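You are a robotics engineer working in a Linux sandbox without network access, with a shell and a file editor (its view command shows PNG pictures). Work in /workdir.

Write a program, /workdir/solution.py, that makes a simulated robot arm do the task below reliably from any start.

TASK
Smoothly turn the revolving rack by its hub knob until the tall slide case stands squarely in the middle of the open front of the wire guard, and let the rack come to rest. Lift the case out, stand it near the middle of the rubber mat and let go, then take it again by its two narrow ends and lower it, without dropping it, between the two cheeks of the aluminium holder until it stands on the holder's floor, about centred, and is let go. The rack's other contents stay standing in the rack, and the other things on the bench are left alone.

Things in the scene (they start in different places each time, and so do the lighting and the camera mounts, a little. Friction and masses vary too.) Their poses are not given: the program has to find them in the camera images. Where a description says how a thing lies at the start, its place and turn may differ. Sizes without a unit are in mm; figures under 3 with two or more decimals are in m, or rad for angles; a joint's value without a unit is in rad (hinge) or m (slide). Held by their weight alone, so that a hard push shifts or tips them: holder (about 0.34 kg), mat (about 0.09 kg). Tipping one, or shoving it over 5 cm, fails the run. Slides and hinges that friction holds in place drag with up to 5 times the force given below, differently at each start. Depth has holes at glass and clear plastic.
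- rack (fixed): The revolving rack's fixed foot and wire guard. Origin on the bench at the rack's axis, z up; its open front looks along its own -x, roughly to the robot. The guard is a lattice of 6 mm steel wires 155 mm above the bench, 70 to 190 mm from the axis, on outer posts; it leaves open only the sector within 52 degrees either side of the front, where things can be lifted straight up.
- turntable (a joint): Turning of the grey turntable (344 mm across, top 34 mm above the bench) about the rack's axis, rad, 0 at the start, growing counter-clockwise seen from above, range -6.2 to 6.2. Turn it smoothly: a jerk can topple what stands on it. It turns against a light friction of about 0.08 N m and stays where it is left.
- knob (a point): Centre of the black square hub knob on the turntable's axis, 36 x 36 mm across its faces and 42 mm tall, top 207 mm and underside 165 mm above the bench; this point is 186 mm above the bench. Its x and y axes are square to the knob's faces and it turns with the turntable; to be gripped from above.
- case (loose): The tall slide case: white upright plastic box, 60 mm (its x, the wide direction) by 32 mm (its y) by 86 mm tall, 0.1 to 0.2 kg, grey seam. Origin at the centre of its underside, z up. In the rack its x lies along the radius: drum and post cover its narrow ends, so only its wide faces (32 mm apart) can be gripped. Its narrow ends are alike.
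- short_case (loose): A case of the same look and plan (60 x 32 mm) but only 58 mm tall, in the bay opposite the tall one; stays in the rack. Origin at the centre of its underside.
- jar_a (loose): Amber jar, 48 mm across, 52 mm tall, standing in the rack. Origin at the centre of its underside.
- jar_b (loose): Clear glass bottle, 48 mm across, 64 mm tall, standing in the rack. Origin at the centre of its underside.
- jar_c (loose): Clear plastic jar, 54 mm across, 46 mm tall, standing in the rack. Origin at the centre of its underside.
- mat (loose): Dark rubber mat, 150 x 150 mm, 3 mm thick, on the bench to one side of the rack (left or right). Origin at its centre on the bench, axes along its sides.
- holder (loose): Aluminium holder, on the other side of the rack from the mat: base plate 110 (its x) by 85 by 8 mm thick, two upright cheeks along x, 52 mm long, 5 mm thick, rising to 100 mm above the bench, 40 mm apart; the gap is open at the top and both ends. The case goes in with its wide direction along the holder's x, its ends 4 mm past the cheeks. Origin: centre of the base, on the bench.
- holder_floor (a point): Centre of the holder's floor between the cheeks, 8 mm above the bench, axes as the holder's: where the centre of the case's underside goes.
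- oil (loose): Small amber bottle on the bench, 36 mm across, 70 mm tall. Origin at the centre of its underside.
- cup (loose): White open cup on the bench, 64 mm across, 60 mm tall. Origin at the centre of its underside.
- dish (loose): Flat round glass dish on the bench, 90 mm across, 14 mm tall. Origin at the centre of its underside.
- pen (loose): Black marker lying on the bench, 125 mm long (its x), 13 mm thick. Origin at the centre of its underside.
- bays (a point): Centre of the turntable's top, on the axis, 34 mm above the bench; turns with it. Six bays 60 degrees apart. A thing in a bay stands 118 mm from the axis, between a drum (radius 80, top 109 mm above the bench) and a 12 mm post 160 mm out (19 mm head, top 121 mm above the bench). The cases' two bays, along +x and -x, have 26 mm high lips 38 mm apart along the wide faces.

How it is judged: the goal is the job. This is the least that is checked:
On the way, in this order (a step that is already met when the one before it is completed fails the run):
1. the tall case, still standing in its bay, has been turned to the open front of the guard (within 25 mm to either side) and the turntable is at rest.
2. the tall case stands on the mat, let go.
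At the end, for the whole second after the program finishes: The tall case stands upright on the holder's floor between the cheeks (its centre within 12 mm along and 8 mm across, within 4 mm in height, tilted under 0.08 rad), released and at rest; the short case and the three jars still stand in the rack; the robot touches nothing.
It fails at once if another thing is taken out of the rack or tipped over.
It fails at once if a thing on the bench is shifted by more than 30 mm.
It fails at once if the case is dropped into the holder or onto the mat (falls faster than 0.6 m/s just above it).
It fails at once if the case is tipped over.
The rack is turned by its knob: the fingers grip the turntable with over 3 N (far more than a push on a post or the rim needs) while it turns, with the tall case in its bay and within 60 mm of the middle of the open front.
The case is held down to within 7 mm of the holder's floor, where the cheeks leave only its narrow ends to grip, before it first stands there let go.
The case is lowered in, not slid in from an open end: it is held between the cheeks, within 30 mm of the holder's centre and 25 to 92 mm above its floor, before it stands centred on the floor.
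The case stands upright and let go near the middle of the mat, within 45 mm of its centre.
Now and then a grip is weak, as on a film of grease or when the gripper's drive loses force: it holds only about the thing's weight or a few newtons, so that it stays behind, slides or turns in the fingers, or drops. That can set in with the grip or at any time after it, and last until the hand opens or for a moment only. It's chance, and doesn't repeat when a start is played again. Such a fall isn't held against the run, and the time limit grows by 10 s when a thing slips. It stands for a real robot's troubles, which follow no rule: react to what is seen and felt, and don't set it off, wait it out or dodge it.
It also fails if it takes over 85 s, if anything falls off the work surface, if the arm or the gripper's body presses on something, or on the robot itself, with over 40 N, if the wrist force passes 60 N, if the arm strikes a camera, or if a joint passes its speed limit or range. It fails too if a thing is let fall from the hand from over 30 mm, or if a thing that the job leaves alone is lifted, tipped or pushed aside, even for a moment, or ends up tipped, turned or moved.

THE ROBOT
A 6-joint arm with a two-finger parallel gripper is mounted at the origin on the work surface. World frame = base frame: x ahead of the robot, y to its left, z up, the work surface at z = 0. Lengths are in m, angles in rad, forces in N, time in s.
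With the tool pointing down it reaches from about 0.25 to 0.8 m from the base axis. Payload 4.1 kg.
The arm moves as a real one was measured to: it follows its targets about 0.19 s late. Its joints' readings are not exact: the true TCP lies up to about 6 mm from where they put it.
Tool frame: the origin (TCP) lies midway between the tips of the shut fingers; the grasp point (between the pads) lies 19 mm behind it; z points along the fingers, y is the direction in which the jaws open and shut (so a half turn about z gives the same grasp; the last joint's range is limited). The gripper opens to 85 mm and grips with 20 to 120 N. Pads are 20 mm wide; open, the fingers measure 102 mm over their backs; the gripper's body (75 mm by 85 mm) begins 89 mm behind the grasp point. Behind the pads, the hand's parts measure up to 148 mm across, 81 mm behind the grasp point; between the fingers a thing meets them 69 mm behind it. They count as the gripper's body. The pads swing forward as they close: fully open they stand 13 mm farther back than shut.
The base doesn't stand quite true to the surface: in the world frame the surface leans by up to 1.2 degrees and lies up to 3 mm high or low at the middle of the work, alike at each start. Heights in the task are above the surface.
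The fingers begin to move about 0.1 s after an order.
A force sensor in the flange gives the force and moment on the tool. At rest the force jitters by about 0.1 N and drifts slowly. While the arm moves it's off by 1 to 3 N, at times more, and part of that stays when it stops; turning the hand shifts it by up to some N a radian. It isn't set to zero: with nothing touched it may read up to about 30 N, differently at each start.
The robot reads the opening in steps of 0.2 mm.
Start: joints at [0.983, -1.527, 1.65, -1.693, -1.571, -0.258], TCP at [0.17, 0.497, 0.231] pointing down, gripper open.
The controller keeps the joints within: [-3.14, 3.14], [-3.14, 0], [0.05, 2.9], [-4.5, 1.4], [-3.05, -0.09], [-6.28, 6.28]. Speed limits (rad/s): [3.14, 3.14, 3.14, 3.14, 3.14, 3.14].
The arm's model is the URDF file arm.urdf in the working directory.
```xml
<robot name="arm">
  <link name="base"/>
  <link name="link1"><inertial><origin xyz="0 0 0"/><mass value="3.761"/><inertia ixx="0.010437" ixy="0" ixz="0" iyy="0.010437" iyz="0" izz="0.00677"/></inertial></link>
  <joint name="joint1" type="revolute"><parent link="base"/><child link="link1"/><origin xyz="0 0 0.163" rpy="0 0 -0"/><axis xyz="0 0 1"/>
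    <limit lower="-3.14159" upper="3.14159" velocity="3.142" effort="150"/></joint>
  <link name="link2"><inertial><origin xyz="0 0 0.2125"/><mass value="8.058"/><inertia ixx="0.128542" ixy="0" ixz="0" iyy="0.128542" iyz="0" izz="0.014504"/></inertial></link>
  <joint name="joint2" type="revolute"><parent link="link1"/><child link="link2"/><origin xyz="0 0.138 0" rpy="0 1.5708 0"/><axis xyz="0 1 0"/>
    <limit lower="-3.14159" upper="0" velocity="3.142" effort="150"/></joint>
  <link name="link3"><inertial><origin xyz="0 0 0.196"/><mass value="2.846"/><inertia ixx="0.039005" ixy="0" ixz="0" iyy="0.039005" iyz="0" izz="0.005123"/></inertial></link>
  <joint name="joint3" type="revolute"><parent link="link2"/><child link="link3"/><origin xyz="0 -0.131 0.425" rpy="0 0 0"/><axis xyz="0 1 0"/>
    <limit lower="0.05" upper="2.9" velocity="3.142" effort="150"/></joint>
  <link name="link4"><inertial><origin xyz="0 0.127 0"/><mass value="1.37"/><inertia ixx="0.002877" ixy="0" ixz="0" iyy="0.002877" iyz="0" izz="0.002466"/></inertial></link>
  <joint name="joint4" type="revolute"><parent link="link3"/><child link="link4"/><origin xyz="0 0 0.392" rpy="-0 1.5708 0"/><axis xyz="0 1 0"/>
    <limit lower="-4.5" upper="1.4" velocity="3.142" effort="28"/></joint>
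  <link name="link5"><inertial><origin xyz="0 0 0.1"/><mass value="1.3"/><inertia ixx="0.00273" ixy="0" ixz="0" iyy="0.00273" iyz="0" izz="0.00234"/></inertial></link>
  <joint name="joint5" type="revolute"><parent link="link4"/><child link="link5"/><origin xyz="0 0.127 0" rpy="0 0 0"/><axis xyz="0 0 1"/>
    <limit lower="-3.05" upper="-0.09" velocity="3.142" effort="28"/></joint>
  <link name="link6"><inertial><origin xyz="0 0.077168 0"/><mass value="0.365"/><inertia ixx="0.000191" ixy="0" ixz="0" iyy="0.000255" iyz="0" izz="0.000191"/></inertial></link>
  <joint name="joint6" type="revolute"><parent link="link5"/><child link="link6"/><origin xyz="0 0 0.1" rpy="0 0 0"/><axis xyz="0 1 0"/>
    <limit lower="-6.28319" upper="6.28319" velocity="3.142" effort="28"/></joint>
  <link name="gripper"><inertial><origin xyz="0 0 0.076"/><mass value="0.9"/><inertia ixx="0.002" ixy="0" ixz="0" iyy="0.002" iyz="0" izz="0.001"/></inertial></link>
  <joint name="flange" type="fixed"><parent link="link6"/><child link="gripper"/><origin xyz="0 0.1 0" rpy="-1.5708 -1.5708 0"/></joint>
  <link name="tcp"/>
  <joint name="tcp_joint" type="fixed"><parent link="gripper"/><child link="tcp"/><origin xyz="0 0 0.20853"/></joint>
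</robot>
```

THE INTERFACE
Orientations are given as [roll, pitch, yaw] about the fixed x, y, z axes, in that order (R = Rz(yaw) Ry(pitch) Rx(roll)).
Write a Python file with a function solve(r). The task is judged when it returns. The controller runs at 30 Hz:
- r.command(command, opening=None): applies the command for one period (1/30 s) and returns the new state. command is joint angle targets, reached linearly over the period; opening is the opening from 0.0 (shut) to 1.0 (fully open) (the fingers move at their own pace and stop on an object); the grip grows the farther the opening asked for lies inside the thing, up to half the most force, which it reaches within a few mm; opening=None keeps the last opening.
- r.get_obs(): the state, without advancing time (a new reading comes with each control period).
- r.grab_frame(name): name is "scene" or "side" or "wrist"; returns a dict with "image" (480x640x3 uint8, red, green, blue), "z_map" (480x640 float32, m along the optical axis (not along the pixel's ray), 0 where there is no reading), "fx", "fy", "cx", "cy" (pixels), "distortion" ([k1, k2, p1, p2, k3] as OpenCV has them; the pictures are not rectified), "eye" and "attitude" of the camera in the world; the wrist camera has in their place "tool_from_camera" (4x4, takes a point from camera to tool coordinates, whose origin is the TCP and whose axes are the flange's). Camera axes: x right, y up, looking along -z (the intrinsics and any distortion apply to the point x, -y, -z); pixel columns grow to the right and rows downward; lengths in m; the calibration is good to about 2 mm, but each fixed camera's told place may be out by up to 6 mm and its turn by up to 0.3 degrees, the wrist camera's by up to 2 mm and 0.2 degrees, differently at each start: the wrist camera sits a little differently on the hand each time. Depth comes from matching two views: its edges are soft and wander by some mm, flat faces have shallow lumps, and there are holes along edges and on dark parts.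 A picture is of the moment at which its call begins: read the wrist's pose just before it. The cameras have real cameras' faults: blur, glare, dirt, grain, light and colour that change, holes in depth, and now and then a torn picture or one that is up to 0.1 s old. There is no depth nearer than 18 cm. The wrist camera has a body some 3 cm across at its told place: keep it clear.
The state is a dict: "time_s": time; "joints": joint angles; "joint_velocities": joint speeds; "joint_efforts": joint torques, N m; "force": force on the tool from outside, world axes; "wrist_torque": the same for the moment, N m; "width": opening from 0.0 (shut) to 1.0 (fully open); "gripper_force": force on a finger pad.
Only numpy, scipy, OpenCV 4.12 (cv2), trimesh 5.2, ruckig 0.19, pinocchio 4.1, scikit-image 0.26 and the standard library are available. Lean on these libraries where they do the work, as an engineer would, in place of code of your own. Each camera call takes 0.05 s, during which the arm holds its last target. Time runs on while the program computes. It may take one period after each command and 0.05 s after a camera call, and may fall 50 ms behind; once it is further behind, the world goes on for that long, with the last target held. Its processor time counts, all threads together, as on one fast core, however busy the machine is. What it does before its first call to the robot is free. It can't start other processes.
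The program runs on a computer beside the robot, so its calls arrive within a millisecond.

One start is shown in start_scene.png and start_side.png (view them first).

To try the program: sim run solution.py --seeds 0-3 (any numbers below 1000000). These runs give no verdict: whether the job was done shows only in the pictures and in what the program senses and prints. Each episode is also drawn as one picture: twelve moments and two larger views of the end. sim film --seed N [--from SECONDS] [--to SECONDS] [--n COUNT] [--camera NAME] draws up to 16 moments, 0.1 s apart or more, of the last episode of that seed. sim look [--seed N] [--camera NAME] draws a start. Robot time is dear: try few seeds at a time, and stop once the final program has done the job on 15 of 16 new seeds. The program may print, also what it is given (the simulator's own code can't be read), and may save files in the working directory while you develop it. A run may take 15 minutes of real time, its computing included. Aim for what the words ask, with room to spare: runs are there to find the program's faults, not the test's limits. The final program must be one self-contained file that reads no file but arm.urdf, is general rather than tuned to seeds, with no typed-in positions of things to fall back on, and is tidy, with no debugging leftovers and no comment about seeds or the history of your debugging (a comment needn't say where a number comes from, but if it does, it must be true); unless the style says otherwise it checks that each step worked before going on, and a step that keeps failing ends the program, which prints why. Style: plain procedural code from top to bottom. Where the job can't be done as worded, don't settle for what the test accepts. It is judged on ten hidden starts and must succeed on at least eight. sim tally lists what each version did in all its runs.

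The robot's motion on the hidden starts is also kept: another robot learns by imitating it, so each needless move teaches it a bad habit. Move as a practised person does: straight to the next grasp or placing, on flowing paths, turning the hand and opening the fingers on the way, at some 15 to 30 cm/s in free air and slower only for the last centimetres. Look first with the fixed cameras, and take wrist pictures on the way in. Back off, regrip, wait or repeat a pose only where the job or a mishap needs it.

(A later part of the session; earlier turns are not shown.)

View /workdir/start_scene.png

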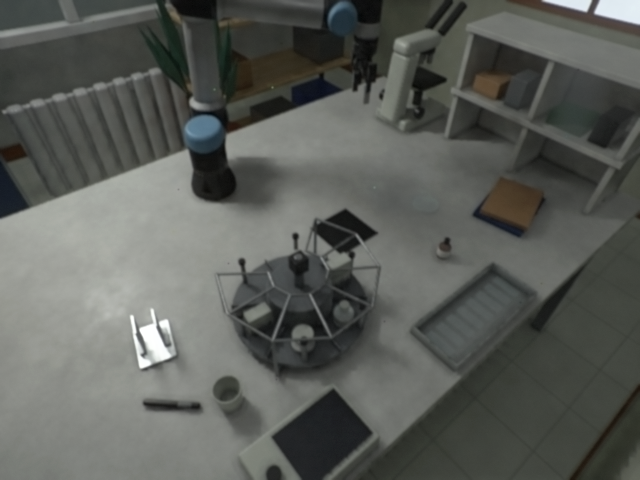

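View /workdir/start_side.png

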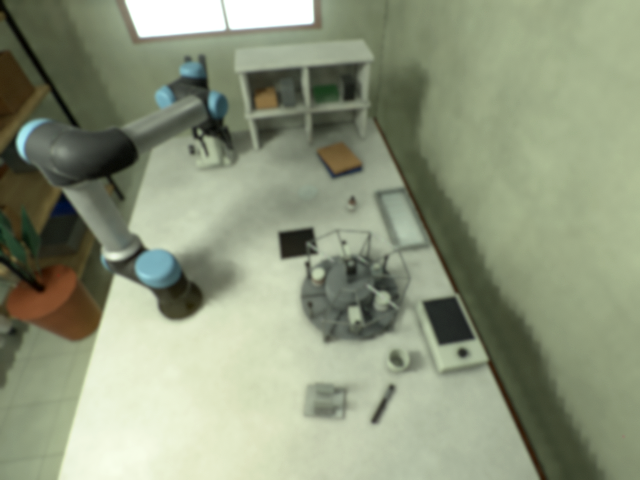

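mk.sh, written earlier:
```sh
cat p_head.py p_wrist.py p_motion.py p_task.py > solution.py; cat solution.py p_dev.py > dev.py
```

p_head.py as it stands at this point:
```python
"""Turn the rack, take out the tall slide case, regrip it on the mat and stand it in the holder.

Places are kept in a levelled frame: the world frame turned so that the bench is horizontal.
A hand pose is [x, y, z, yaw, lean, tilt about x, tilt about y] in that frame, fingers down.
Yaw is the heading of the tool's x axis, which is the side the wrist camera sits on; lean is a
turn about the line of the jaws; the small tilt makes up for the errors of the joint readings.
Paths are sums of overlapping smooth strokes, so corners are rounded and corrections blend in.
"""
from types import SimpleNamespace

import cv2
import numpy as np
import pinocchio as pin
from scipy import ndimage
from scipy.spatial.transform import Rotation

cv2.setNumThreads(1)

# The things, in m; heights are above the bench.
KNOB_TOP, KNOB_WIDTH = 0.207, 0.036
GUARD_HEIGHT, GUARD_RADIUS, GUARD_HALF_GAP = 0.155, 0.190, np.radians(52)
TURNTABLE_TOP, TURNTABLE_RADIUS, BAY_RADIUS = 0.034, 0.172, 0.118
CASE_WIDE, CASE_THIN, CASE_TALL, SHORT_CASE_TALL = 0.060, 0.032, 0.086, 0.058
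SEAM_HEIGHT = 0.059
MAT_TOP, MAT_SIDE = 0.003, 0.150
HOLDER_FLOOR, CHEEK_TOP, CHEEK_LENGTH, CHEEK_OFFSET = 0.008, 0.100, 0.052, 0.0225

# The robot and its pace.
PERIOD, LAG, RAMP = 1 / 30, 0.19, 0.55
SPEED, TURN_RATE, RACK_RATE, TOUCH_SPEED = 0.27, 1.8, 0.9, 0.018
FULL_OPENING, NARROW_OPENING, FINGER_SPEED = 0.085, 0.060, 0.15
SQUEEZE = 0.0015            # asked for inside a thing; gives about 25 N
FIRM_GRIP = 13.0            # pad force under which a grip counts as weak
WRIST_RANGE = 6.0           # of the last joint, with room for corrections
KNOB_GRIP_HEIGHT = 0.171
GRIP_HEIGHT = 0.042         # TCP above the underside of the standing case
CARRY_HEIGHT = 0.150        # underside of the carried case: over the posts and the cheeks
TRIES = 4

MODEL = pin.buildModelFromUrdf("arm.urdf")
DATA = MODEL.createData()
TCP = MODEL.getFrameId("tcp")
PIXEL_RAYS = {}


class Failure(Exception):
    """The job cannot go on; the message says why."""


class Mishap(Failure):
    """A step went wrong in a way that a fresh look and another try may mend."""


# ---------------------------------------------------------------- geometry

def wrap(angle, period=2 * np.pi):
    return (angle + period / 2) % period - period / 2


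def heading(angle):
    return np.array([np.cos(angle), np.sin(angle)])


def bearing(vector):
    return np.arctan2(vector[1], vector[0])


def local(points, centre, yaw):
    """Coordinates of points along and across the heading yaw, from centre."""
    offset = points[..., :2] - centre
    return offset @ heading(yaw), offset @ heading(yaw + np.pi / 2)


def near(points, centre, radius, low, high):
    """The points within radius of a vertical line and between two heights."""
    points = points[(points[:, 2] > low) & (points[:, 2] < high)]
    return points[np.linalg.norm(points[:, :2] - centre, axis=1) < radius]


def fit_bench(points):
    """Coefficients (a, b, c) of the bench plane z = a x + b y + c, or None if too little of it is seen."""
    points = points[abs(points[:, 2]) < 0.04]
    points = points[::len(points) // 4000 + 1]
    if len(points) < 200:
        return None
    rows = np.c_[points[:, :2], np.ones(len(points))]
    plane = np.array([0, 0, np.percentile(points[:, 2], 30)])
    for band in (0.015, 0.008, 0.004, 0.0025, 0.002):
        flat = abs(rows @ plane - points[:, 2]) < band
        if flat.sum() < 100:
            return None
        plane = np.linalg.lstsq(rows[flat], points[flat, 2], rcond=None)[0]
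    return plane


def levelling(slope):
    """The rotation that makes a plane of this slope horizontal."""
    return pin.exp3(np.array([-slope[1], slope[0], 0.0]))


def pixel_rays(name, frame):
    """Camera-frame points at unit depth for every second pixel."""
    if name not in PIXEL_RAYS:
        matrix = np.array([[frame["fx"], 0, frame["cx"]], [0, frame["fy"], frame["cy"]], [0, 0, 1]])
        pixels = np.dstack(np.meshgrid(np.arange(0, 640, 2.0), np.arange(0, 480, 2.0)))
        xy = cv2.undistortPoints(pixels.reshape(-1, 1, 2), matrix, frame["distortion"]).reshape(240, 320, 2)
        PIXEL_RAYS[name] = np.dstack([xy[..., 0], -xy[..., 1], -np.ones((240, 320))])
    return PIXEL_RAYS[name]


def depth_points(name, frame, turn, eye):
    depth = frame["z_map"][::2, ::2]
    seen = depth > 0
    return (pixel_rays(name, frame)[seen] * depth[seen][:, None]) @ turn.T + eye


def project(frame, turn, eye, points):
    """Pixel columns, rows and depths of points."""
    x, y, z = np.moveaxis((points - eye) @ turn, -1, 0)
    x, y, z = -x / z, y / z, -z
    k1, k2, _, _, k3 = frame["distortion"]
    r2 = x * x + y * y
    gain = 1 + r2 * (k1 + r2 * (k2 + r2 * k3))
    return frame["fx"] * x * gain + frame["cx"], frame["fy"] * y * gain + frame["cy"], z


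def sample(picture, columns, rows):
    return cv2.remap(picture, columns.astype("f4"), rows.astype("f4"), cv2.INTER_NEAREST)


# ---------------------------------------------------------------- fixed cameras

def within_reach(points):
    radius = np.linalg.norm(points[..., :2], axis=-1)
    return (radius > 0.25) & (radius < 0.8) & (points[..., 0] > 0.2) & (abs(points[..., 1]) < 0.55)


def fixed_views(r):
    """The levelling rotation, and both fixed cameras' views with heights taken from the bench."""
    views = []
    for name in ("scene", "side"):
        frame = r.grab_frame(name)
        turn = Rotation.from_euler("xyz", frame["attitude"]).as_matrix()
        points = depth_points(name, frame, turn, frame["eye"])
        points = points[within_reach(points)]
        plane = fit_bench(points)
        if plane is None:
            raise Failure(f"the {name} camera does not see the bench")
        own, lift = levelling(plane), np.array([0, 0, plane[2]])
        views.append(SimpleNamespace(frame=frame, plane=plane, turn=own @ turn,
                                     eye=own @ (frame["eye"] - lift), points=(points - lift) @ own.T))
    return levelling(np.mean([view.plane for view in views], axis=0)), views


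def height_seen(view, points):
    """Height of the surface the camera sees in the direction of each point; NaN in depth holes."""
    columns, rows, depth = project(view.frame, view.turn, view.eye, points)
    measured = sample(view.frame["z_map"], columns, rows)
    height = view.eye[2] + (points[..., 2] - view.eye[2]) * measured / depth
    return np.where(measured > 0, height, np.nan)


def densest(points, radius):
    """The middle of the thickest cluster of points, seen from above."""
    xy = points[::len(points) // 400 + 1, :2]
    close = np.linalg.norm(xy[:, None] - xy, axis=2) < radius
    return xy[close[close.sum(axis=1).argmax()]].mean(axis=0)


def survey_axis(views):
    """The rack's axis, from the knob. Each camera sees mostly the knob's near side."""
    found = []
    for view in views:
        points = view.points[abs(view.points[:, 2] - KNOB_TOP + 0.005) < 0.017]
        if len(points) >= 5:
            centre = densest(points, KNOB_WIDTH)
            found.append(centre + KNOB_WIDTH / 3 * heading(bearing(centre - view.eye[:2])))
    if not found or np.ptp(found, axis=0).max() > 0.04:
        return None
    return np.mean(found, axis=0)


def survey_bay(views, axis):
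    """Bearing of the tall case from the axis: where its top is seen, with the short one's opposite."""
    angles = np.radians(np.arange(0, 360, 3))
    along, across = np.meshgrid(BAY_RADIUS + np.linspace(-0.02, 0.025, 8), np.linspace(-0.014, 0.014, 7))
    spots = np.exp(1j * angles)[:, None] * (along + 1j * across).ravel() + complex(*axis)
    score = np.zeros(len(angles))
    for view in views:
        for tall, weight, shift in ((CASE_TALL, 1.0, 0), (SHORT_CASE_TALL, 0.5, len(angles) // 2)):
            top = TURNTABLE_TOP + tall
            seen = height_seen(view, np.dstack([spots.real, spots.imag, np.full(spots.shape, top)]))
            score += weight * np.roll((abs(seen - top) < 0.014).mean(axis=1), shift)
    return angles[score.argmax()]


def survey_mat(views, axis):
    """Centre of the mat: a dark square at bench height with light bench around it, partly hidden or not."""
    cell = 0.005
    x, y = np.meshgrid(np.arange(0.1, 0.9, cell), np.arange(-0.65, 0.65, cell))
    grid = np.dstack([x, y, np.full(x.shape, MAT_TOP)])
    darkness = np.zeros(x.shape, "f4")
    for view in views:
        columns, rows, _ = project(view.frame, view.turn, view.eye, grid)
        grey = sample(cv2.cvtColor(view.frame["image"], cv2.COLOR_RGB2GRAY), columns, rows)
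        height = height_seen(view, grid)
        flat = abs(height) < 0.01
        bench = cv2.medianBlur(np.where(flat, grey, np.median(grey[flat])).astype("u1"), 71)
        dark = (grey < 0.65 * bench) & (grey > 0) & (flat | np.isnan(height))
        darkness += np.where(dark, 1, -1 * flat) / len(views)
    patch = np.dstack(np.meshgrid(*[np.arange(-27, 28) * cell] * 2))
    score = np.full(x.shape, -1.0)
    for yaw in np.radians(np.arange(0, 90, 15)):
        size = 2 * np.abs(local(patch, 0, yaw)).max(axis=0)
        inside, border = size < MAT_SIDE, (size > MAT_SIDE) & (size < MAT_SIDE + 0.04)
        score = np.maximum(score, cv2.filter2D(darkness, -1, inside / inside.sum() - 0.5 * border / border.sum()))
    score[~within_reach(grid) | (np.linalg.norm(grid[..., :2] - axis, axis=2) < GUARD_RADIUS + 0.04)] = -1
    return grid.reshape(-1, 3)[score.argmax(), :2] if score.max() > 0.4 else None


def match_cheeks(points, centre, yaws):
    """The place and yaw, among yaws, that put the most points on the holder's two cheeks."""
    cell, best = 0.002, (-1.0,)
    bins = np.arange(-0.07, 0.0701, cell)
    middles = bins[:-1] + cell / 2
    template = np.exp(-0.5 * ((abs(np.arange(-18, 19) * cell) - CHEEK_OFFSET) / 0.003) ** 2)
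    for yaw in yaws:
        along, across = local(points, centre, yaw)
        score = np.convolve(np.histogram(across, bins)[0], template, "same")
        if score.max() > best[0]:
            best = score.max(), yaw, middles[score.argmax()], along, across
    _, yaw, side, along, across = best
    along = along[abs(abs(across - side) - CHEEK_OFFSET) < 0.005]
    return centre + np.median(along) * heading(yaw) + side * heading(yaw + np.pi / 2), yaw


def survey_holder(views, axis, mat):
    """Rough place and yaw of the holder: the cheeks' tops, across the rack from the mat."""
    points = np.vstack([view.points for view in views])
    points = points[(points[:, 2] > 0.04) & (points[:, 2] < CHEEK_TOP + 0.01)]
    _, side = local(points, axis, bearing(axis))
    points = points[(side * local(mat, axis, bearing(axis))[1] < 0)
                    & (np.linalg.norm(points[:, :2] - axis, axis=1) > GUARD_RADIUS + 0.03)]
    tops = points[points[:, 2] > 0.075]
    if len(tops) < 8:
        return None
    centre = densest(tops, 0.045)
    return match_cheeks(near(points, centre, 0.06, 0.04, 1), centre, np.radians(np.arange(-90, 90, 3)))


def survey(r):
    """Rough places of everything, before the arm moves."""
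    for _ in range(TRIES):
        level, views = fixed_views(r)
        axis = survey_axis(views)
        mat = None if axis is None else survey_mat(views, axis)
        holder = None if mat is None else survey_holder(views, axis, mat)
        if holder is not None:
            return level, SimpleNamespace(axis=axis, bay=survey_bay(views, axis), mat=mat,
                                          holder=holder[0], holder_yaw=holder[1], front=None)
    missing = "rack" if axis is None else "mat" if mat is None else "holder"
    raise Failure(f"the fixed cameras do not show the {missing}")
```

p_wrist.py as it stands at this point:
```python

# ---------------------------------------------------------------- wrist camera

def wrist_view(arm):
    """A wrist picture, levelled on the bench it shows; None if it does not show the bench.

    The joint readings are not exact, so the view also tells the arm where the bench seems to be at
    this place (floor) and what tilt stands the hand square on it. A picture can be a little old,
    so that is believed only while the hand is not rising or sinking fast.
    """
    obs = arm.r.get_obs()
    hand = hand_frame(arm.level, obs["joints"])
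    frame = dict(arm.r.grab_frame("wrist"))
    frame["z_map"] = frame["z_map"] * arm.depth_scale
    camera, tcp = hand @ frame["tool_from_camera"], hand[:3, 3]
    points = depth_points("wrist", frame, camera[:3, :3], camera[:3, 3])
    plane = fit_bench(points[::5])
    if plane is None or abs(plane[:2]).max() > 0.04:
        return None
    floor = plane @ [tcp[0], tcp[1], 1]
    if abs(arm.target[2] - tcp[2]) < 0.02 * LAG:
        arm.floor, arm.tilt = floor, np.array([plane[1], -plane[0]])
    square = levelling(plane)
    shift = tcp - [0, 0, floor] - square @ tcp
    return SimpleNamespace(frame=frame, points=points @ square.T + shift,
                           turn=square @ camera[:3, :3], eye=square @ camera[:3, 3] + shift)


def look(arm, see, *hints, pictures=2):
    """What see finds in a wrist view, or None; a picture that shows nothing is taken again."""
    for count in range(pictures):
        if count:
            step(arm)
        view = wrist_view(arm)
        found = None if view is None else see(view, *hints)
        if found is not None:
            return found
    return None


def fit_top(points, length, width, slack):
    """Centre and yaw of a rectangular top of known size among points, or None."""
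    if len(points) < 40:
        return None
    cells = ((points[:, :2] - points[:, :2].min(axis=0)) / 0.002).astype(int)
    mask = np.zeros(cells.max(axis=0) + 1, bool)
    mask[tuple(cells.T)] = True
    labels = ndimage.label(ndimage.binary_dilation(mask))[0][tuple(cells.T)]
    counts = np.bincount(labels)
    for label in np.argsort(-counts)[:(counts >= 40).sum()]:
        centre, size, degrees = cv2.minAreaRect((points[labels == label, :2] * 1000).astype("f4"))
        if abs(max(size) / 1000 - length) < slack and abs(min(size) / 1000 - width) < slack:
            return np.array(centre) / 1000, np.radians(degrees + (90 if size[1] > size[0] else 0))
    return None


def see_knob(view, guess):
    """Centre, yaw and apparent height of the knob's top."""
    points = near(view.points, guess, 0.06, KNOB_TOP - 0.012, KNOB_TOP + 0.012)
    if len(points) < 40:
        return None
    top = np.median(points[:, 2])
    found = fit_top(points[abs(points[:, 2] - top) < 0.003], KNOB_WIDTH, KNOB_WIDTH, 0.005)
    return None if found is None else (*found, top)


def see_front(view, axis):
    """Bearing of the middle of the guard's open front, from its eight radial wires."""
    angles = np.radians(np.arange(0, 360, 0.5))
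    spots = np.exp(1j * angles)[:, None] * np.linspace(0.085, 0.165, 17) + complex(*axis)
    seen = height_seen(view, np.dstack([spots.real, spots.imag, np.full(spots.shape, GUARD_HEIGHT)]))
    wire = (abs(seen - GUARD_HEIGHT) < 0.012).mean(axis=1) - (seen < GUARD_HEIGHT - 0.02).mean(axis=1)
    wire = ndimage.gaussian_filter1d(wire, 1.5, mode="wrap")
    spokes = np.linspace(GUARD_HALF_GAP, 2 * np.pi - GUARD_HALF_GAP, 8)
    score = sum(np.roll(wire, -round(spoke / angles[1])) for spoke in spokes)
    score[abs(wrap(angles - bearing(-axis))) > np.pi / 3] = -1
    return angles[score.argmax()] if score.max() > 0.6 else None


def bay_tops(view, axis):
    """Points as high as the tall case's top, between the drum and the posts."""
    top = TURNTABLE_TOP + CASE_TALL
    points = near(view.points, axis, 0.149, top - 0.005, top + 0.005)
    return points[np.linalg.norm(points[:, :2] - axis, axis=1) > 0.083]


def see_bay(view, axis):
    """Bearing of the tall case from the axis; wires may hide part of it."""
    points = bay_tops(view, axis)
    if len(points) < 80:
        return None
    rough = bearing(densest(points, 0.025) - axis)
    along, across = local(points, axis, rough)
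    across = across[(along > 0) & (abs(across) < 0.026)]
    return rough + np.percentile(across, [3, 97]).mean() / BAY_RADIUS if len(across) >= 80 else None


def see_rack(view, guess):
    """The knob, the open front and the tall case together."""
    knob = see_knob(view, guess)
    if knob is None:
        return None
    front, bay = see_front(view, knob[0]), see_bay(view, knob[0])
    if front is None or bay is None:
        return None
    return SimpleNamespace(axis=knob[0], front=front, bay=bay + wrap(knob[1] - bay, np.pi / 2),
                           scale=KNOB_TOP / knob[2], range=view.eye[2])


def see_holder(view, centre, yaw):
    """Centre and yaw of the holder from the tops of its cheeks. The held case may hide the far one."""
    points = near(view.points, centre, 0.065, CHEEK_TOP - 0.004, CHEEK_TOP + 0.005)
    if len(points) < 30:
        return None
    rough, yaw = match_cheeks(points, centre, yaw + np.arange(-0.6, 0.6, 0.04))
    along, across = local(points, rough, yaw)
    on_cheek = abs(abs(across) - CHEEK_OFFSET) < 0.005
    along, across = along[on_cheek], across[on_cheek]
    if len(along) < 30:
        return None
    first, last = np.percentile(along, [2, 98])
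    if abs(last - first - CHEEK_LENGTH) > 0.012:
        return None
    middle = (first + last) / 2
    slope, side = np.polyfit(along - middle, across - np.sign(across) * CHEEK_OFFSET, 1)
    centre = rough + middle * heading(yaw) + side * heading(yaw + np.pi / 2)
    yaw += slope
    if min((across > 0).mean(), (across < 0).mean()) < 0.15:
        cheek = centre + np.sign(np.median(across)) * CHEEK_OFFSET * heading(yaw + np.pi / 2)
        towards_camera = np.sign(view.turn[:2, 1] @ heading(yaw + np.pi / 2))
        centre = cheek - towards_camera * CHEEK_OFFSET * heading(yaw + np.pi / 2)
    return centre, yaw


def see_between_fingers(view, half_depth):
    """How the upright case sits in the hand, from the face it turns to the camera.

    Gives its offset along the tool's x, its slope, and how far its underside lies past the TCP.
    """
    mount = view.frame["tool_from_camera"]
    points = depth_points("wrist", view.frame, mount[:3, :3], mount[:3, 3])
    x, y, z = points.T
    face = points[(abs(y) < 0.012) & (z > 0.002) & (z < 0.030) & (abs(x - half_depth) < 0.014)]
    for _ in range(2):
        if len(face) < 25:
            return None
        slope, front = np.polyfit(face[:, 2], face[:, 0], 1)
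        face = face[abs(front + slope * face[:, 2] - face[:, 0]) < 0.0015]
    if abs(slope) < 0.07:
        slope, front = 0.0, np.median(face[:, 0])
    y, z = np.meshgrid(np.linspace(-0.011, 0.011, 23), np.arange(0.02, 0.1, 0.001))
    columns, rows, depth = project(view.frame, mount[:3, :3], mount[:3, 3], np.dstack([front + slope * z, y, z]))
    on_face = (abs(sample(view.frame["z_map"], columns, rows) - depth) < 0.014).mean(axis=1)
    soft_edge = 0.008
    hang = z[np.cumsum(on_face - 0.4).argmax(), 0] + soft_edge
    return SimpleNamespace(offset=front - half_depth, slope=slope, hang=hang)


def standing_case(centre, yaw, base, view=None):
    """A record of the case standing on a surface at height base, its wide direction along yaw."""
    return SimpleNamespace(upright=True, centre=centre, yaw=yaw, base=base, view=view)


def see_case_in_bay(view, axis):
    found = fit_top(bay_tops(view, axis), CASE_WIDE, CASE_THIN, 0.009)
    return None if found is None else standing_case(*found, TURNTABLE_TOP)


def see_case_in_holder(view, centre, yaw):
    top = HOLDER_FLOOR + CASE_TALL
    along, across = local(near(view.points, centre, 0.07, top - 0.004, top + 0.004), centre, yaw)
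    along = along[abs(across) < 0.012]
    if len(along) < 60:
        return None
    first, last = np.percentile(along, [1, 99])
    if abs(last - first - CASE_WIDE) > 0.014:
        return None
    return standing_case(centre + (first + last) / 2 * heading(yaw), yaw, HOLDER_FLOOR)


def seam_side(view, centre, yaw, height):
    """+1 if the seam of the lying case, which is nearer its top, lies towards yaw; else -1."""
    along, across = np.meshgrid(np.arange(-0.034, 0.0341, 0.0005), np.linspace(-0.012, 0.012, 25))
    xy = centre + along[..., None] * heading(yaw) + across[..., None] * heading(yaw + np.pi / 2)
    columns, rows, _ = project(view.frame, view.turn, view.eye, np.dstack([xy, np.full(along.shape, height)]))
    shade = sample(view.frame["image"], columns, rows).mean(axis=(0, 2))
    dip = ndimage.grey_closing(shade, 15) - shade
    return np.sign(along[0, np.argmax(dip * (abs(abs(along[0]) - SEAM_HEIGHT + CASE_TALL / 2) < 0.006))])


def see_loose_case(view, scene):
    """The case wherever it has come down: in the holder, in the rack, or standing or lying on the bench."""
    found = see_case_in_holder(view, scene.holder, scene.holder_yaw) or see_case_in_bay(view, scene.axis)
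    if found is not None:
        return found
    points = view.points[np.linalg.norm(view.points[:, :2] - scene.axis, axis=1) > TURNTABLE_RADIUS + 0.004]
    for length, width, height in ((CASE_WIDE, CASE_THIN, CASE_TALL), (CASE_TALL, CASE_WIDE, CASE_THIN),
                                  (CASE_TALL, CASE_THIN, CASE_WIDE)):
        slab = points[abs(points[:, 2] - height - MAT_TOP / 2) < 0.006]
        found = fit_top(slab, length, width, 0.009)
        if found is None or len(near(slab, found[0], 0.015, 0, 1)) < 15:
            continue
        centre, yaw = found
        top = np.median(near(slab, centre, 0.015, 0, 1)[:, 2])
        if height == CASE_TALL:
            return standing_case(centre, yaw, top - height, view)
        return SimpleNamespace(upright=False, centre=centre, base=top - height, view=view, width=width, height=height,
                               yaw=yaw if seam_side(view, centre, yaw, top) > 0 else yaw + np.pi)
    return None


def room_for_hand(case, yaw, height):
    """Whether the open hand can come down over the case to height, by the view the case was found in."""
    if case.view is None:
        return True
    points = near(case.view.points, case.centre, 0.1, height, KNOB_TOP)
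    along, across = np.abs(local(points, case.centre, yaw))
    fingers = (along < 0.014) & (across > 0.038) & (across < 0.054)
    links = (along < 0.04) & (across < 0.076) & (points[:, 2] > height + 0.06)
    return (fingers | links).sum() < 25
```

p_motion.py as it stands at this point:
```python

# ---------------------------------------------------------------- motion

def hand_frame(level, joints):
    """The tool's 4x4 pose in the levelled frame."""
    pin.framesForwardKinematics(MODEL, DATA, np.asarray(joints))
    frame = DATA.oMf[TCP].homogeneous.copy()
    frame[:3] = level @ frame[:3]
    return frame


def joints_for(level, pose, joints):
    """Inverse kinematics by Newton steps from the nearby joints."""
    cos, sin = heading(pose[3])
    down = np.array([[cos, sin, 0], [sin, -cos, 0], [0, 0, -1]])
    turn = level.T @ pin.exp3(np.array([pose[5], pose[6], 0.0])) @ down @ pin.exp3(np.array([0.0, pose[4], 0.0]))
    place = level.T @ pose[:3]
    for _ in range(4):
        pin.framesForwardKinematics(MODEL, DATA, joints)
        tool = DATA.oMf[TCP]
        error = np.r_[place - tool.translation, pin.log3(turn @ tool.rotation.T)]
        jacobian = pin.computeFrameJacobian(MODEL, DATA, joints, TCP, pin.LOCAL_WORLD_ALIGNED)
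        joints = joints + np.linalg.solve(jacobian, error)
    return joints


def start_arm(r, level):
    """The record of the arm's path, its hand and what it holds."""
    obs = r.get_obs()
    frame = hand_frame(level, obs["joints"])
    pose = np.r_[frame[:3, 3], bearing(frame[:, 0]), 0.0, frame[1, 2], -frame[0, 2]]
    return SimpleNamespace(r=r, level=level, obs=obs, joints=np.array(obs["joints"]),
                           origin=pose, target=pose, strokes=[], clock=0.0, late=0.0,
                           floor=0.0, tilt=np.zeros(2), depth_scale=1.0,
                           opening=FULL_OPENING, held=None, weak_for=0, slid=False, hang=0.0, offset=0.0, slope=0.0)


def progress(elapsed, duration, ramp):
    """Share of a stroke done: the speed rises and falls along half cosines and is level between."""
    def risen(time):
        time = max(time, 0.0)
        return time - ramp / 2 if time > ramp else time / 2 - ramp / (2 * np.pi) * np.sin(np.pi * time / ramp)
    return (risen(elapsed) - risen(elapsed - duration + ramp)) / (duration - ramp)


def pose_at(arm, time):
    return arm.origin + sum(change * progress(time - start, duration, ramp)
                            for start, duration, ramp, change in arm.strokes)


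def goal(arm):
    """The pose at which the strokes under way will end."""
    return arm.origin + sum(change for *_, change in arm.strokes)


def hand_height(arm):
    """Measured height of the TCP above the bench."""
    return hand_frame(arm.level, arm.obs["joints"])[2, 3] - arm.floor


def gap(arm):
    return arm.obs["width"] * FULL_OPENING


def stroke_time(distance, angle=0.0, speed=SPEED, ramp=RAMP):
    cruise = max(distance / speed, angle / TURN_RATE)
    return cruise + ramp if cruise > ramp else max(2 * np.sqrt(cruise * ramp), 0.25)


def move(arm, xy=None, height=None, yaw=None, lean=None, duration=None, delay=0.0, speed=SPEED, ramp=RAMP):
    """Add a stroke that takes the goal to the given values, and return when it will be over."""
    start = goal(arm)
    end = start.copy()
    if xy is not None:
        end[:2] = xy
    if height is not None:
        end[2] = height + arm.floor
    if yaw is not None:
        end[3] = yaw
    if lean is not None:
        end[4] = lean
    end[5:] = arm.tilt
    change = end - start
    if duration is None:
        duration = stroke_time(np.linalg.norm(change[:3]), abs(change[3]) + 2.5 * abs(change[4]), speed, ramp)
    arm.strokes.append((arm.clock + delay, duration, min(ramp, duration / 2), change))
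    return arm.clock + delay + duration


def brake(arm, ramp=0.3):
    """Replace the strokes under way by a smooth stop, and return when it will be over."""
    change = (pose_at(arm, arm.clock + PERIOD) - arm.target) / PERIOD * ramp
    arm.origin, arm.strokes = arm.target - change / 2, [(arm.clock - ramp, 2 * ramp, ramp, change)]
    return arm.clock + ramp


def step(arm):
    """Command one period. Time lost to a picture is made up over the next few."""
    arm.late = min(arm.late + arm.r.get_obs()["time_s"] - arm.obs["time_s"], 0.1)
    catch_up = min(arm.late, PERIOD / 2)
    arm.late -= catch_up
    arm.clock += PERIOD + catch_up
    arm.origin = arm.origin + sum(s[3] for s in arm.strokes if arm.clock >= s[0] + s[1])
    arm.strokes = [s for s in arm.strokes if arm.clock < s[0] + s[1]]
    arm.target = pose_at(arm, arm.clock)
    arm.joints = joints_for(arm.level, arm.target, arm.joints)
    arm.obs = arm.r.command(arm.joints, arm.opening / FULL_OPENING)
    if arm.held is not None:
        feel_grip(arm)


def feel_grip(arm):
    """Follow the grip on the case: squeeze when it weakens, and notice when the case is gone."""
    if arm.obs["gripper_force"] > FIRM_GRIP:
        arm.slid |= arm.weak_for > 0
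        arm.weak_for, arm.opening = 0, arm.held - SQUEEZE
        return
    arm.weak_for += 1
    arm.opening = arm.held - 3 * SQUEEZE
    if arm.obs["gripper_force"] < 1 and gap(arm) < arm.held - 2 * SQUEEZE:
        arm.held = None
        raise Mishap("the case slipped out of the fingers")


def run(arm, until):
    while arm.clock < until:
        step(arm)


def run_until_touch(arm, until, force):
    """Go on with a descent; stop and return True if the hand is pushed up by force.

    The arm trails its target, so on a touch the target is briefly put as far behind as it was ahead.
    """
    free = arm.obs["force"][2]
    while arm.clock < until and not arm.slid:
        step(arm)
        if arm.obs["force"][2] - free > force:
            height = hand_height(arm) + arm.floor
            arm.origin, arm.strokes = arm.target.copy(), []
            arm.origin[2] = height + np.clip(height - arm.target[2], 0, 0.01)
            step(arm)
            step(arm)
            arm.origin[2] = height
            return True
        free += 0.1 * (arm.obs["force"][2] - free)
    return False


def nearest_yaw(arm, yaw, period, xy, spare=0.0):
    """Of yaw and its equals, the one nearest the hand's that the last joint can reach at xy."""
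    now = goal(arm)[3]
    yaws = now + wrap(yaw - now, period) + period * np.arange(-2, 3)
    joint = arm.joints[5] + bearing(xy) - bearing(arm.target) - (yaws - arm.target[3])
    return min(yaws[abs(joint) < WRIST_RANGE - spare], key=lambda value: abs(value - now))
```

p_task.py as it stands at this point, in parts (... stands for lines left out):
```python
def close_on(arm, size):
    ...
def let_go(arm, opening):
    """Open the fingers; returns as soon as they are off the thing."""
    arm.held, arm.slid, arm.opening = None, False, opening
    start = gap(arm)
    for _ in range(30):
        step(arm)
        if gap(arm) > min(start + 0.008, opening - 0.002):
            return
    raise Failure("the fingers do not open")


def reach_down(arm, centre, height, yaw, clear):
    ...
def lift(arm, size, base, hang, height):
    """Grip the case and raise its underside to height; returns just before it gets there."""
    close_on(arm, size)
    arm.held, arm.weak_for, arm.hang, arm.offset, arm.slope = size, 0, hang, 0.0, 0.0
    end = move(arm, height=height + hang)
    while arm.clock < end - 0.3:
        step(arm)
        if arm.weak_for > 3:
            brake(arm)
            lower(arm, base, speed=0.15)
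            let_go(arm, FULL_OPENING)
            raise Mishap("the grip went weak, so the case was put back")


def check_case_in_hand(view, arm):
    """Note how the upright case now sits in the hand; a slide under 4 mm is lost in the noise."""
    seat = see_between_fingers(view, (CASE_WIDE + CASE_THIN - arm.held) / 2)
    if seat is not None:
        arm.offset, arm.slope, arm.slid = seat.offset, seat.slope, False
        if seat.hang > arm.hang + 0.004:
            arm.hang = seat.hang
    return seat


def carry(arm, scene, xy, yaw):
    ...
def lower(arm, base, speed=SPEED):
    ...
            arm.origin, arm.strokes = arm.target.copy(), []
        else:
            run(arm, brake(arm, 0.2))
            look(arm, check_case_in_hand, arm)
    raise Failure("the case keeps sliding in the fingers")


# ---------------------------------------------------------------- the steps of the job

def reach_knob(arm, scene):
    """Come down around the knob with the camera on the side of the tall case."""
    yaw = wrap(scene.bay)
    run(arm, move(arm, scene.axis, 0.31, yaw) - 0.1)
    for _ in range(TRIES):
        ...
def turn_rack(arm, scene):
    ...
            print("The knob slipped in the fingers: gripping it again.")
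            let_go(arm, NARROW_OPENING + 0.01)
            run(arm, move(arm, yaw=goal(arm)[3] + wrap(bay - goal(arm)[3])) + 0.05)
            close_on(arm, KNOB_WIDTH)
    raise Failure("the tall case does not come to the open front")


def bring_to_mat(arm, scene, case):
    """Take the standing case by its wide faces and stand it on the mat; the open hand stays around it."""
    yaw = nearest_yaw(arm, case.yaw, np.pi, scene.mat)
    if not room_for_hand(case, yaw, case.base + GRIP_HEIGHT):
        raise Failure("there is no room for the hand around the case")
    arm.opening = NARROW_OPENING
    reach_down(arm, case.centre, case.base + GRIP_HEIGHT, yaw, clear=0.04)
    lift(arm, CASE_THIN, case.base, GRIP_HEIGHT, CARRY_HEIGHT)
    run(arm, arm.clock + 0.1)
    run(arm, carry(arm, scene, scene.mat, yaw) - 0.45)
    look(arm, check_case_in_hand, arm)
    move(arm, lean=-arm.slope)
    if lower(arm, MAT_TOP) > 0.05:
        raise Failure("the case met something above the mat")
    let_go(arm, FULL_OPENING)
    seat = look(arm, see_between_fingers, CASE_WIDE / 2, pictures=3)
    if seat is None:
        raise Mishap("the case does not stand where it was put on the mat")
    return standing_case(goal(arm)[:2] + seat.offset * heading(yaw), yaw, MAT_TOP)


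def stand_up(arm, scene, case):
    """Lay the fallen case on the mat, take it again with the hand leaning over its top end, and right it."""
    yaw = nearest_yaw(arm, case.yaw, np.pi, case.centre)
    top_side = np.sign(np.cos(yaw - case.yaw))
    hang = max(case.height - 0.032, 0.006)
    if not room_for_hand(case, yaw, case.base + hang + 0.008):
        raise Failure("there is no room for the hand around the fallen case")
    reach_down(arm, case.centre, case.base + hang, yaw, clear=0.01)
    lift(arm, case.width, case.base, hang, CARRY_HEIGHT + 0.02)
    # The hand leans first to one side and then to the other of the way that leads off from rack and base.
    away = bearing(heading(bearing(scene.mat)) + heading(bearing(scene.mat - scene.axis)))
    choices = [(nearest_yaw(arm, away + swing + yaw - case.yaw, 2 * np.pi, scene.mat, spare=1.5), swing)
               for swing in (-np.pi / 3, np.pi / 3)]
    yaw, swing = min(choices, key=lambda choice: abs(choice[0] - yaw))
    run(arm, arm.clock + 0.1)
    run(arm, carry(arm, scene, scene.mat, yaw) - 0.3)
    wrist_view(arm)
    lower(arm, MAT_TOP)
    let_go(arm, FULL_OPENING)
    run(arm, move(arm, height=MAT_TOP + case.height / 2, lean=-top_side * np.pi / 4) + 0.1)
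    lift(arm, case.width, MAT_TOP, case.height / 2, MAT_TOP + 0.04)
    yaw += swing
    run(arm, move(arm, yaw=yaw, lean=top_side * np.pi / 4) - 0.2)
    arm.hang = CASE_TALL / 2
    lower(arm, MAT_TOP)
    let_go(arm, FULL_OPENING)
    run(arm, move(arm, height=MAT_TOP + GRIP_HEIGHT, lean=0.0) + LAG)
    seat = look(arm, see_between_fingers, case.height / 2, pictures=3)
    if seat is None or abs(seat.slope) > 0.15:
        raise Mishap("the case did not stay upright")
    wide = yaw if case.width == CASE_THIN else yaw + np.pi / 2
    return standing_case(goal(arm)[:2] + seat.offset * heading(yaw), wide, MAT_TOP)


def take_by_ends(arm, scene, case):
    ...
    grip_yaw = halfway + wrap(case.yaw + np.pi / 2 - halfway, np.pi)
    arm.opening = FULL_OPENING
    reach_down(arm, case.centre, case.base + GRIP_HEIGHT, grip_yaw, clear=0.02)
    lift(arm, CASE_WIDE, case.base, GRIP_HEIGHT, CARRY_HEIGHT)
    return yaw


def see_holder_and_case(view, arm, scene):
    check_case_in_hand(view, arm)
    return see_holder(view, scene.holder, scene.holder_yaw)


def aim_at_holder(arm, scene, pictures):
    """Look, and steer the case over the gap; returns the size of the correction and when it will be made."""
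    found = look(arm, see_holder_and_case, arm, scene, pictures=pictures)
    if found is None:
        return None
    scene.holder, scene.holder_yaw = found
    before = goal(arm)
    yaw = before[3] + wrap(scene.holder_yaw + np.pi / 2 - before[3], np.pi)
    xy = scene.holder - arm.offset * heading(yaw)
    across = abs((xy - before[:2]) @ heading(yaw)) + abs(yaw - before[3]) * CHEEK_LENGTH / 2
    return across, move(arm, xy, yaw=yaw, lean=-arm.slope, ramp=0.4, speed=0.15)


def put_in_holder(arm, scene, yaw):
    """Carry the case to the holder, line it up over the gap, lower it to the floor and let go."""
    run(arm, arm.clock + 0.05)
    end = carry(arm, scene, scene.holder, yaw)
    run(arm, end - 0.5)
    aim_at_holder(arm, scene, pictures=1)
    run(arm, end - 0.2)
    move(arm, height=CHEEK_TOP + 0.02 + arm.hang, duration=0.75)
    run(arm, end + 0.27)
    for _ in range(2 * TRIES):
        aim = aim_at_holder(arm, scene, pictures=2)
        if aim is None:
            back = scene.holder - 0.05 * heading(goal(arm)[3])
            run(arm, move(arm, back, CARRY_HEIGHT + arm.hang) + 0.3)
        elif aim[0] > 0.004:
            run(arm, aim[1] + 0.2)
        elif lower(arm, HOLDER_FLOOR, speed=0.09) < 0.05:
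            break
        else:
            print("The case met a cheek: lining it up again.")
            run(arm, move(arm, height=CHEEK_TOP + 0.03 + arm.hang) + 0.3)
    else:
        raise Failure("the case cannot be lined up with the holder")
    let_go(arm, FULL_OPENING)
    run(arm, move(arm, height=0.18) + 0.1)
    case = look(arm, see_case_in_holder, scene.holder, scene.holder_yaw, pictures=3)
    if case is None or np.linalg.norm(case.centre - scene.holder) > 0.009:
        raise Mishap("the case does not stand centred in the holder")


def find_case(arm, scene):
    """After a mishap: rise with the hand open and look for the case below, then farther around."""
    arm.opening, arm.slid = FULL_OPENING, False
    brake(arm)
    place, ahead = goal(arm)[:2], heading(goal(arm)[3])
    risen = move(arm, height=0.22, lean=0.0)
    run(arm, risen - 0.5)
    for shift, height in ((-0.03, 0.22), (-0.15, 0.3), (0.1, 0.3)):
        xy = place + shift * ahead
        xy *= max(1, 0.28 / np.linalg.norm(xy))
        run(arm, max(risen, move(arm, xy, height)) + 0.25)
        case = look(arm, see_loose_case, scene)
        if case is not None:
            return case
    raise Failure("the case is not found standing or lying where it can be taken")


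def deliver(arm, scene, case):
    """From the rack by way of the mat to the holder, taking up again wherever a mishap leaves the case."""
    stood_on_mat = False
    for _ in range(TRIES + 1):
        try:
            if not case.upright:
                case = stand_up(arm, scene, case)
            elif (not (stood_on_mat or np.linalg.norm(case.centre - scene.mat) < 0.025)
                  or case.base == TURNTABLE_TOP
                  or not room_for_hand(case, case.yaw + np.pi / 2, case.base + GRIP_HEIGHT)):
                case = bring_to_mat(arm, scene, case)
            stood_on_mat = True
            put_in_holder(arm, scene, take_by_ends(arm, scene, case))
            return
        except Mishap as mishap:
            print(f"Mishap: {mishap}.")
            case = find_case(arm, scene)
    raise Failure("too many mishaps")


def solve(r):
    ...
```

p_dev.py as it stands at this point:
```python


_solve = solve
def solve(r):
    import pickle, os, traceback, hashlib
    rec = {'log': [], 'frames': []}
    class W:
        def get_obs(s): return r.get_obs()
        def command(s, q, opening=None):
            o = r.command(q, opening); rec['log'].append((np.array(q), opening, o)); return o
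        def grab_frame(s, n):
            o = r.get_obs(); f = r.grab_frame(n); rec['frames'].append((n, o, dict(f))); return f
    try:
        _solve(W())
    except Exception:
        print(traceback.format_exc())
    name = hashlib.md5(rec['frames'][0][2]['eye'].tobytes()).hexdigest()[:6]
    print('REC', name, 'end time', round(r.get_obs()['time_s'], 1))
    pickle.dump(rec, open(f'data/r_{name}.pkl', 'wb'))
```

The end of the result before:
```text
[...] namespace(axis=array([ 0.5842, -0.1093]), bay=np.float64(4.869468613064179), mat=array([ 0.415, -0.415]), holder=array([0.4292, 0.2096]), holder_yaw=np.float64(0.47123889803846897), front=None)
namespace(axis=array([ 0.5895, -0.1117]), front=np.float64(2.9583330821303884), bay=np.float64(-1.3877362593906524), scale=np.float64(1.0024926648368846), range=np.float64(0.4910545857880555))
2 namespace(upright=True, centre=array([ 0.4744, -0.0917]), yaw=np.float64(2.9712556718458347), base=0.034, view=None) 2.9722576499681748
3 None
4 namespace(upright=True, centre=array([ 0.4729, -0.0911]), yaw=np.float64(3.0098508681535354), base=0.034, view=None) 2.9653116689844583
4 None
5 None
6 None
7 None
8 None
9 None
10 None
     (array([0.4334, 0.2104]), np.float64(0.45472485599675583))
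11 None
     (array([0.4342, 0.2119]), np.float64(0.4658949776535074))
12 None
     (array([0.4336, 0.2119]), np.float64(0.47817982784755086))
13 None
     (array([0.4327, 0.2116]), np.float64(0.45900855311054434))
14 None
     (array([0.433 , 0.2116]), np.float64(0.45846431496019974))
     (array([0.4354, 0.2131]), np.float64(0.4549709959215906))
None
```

```bash
cd /workdir; python - <<'E'
def sub(p,a,b):
    s=open(p).read();assert a in s,(p,a);open(p,'w').write(s.replace(a,b))
sub('p_head.py','SEAM_HEIGHT = 0.059','SEAM_HEIGHT = 0.055')
sub('p_wrist.py','CASE_TALL / 2) < 0.006','CASE_TALL / 2) < 0.005')
sub('p_wrist.py','''def see_holder(view, centre, yaw):''','def see_holder(view, guess, yaw):')
sub('p_wrist.py','''near(view.points, centre, 0.065, CHEEK''','near(view.points, guess, 0.065, CHEEK')
sub('p_wrist.py','''match_cheeks(points, centre, yaw + np''','match_cheeks(points, guess, yaw + np')
sub('p_wrist.py','''        cheek = centre + np.sign(np.median(across)) * CHEEK_OFFSET * heading(yaw + np.pi / 2)
        towards_camera = np.sign(view.turn[:2, 1] @ heading(yaw + np.pi / 2))
        centre = cheek - towards_camera * CHEEK_OFFSET * heading(yaw + np.pi / 2)
''','''        half_gap = CHEEK_OFFSET * heading(yaw + np.pi / 2)
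        cheek = centre + np.sign(np.median(across)) * half_gap
        centre = cheek + np.sign((guess - cheek) @ half_gap) * half_gap
''')
sub('p_motion.py','''    change = (pose_at(arm, arm.clock + PERIOD) - arm.target) / PERIOD * ramp
    arm.origin, arm.strokes = arm.target - change / 2,''','''    now = pose_at(arm, arm.clock)
    change = (pose_at(arm, arm.clock + PERIOD) - now) / PERIOD * ramp
    arm.origin, arm.strokes = now - change / 2,''')
sub('p_motion.py','''held=None, weak_for=0, slid=False, hang=0.0, offset=0.0, slope=0.0)''','''held=None, weak_for=0, slid=False,
                           gripped_hang=0.0, hang=0.0, offset=0.0, slope=0.0)''')
sub('p_motion.py','def run_until_touch(arm, until, force):','def run_until_touch(arm, until, force, heed_slides=False):')
sub('p_motion.py','until and not arm.slid:','until and not (heed_slides and arm.slid):')
sub('p_task.py','''    arm.held, arm.weak_for, arm.hang, arm.offset, arm.slope = size, 0, hang, 0.0, 0.0
''','''    arm.held, arm.weak_for, arm.offset, arm.slope = size, 0, 0.0, 0.0
    arm.hang = arm.gripped_hang = hang
''')
sub('p_task.py','    arm.hang = CASE_TALL / 2','    arm.hang = arm.gripped_hang = CASE_TALL / 2')
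sub('p_task.py','arm.held, arm.slid, arm.opening = None, False, opening','arm.held, arm.opening = None, opening')
sub('p_task.py','arm.opening, arm.slid = FULL_OPENING, False','arm.held, arm.opening = None, FULL_OPENING')
sub('p_task.py','arm.offset, arm.slope, arm.slid = seat.offset, seat.slope, False','arm.offset, arm.slope = seat.offset, seat.slope')
s=open('p_task.py').read()
a=s.index("    for _ in range(TRIES):\n        arm.slid = False");b=s.index("# ---------------------------------------------------------------- the steps")
s=s[:a]+'''    for _ in range(TRIES):
        arm.slid = False
        slow_from = min(base + arm.hang + 0.012, goal(arm)[2] - arm.floor)
        lowest = base + arm.gripped_hang - 0.005
        near_end = move(arm, height=slow_from, speed=speed)
        end = move(arm, height=lowest, duration=abs(slow_from - lowest) / TOUCH_SPEED + 0.2, ramp=0.2,
                   delay=max(near_end - arm.clock - 0.25, 0))
        touched = run_until_touch(arm, near_end, 8, heed_slides=True)
        if touched or not arm.slid:
            if not touched:
                run_until_touch(arm, end + LAG, 5)
            return hand_height(arm) - arm.hang - base
        run(arm, brake(arm, 0.2))
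        look(arm, check_case_in_hand, arm)
    raise Failure("the case keeps sliding in the fingers")


'''+s[b:]
s=s.replace('''    check_case_in_hand(view, arm)
    return see_holder(view, scene.holder, scene.holder_yaw)
''','''    check_case_in_hand(view, arm)
    found = see_holder(view, scene.holder, scene.holder_yaw)
    return found if found is not None and np.linalg.norm(found[0] - scene.holder) < doubt else None
''').replace("def see_holder_and_case(view, arm, scene):",'''def see_holder_and_case(view, arm, scene, doubt):
    """The holder, if it is seen within doubt of where it was thought to be; checks the held case too."""''')
s=s.replace("def aim_at_holder(arm, scene, pictures):","def aim_at_holder(arm, scene, doubt, pictures):").replace("see_holder_and_case, arm, scene, pictures","see_holder_and_case, arm, scene, doubt, pictures")
s=s.replace("aim_at_holder(arm, scene, pictures=1)","aim_at_holder(arm, scene, doubt=0.015, pictures=1)").replace("aim_at_holder(arm, scene, pictures=2)","aim_at_holder(arm, scene, doubt=0.04, pictures=2)")
open('p_task.py','w').write(s)
E
cat > p_dev.py <<'E'


_solve = solve
def _trace(name, show):
    fn = globals()[name]
    def wrapped(arm, *a, **k):
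        out = fn(arm, *a, **k)
        print(f"  [{arm.obs['time_s']:.1f}] {show(out, arm, a)}")
        return out
    globals()[name] = wrapped
_trace('aim_at_holder', lambda o, arm, a: f"aim {None if o is None else round(o[0]*1e3,1)} off {arm.offset*1e3:.1f} slope {arm.slope:.2f} hang {arm.hang*1e3:.0f}")
_trace('lower', lambda o, arm, a: f"lower base {a[0]:.3f} -> {o*1e3:.1f} hang {arm.hang*1e3:.0f}")
_trace('turn_rack', lambda o, arm, a: f"turned, off by {wrap(bearing(o.centre-a[0].axis)-a[0].front)*118:.1f} mm")
_trace('bring_to_mat', lambda o, arm, a: f"on mat")
_trace('find_case', lambda o, arm, a: "found " + str({k: (np.round(v, 3).tolist()) for k, v in vars(o).items() if k != 'view'}))
def solve(r):
    import pickle, os, traceback, hashlib
    rec = {'log': [], 'frames': []}
    class W:
        def get_obs(s): return r.get_obs()
        def command(s, q, opening=None):
            o = r.command(q, opening); rec['log'].append((np.array(q), opening, o)); return o
        def grab_frame(s, n):
            o = r.get_obs(); f = r.grab_frame(n); rec['frames'].append((n, o, dict(f))); return f
    try:
        _solve(W())
    except Exception:
        print(traceback.format_exc())
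    name = hashlib.md5(rec['frames'][0][2]['eye'].tobytes()).hexdigest()[:6]
    ev = []; was = False; op0 = None
    for (q, op, o), (_, opp, p) in zip(rec['log'][1:], rec['log']):
        if p['gripper_force'] > 13 >= o['gripper_force'] and op * .085 < o['width'] * .085: ev.append(round(o['time_s'], 1))
    print('REC', name, 'end time', round(r.get_obs()['time_s'], 1), 'grip dips', ev)
    pickle.dump(rec, open(f'data/r_{name}.pkl', 'wb'))
E
sh mk.sh; sim run dev.py --seeds 0-3
```

```text
seed 0: ran (25.47 s)
  peaks (forces smoothed over 0.04 s; joint_speed as a share of its limit): {'wrist_N': 33.93, 'joint_speed': 0.57}
  printed:
      [8.4] turned, off by -3.1 mm
      [14.0] lower base 0.003 -> 8.4 hang 42
      [14.2] on mat
      [19.4] aim 2.6 off -0.6 slope 0.00 hang 46
      [20.2] aim 1.8 off -1.4 slope 0.00 hang 46
      [22.8] lower base 0.008 -> -3.7 hang 46
    Done: the case stands in the holder.
    REC 10e3e2 end time 24.2 grip dips [10.9]
seed 1: ran (24.43 s)
  peaks (forces smoothed over 0.04 s; joint_speed as a share of its limit): {'wrist_N': 25.57, 'joint_speed': 0.57}
  printed:
      [7.6] turned, off by 3.6 mm
      [13.4] lower base 0.003 -> 1.0 hang 42
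      [13.6] on mat
      [18.6] aim 1.7 off -0.4 slope 0.00 hang 42
      [19.4] aim 1.7 off -0.1 slope 0.00 hang 42
      [21.8] lower base 0.008 -> 0.7 hang 42
    Done: the case stands in the holder.
    REC bb23a9 end time 23.1 grip dips []
seed 2: ran (24.23 s)
  peaks (forces smoothed over 0.04 s; joint_speed as a share of its limit): {'wrist_N': 34.27, 'joint_speed': 0.57}
  printed:
      [7.0] turned, off by 0.6 mm
      [13.0] lower base 0.003 -> 0.4 hang 42
      [13.2] on mat
      [18.5] aim 3.5 off -0.8 slope 0.00 hang 42
      [19.2] aim 1.4 off -0.7 slope 0.00 hang 42
      [21.6] lower base 0.008 -> 1.0 hang 42
    Done: the case stands in the holder.
    REC 1fcf34 end time 22.9 grip dips []
seed 3: ran (25.4 s)
  peaks (forces smoothed over 0.04 s; joint_speed as a share of its limit): {'wrist_N': 34.76, 'joint_speed': 0.56}
  printed:
      [8.4] turned, off by 0.6 mm
      [14.3] lower base 0.003 -> 1.0 hang 42
      [14.5] on mat
      [19.6] aim None off 0.4 slope 0.00 hang 42
      [20.4] aim 1.2 off 0.4 slope 0.00 hang 42
      [22.8] lower base 0.008 -> 0.4 hang 42
    Done: the case stands in the holder.
    REC 7f43c8 end time 24.1 grip dips []
seed 0 drawn, picture: /workdir/pics/film_22_0.png
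seed 1 drawn, picture: /workdir/pics/film_22_1.png
seed 2 drawn, picture: /workdir/pics/film_22_2.png
seed 3 drawn, picture: /workdir/pics/film_22_3.png
4 run
```

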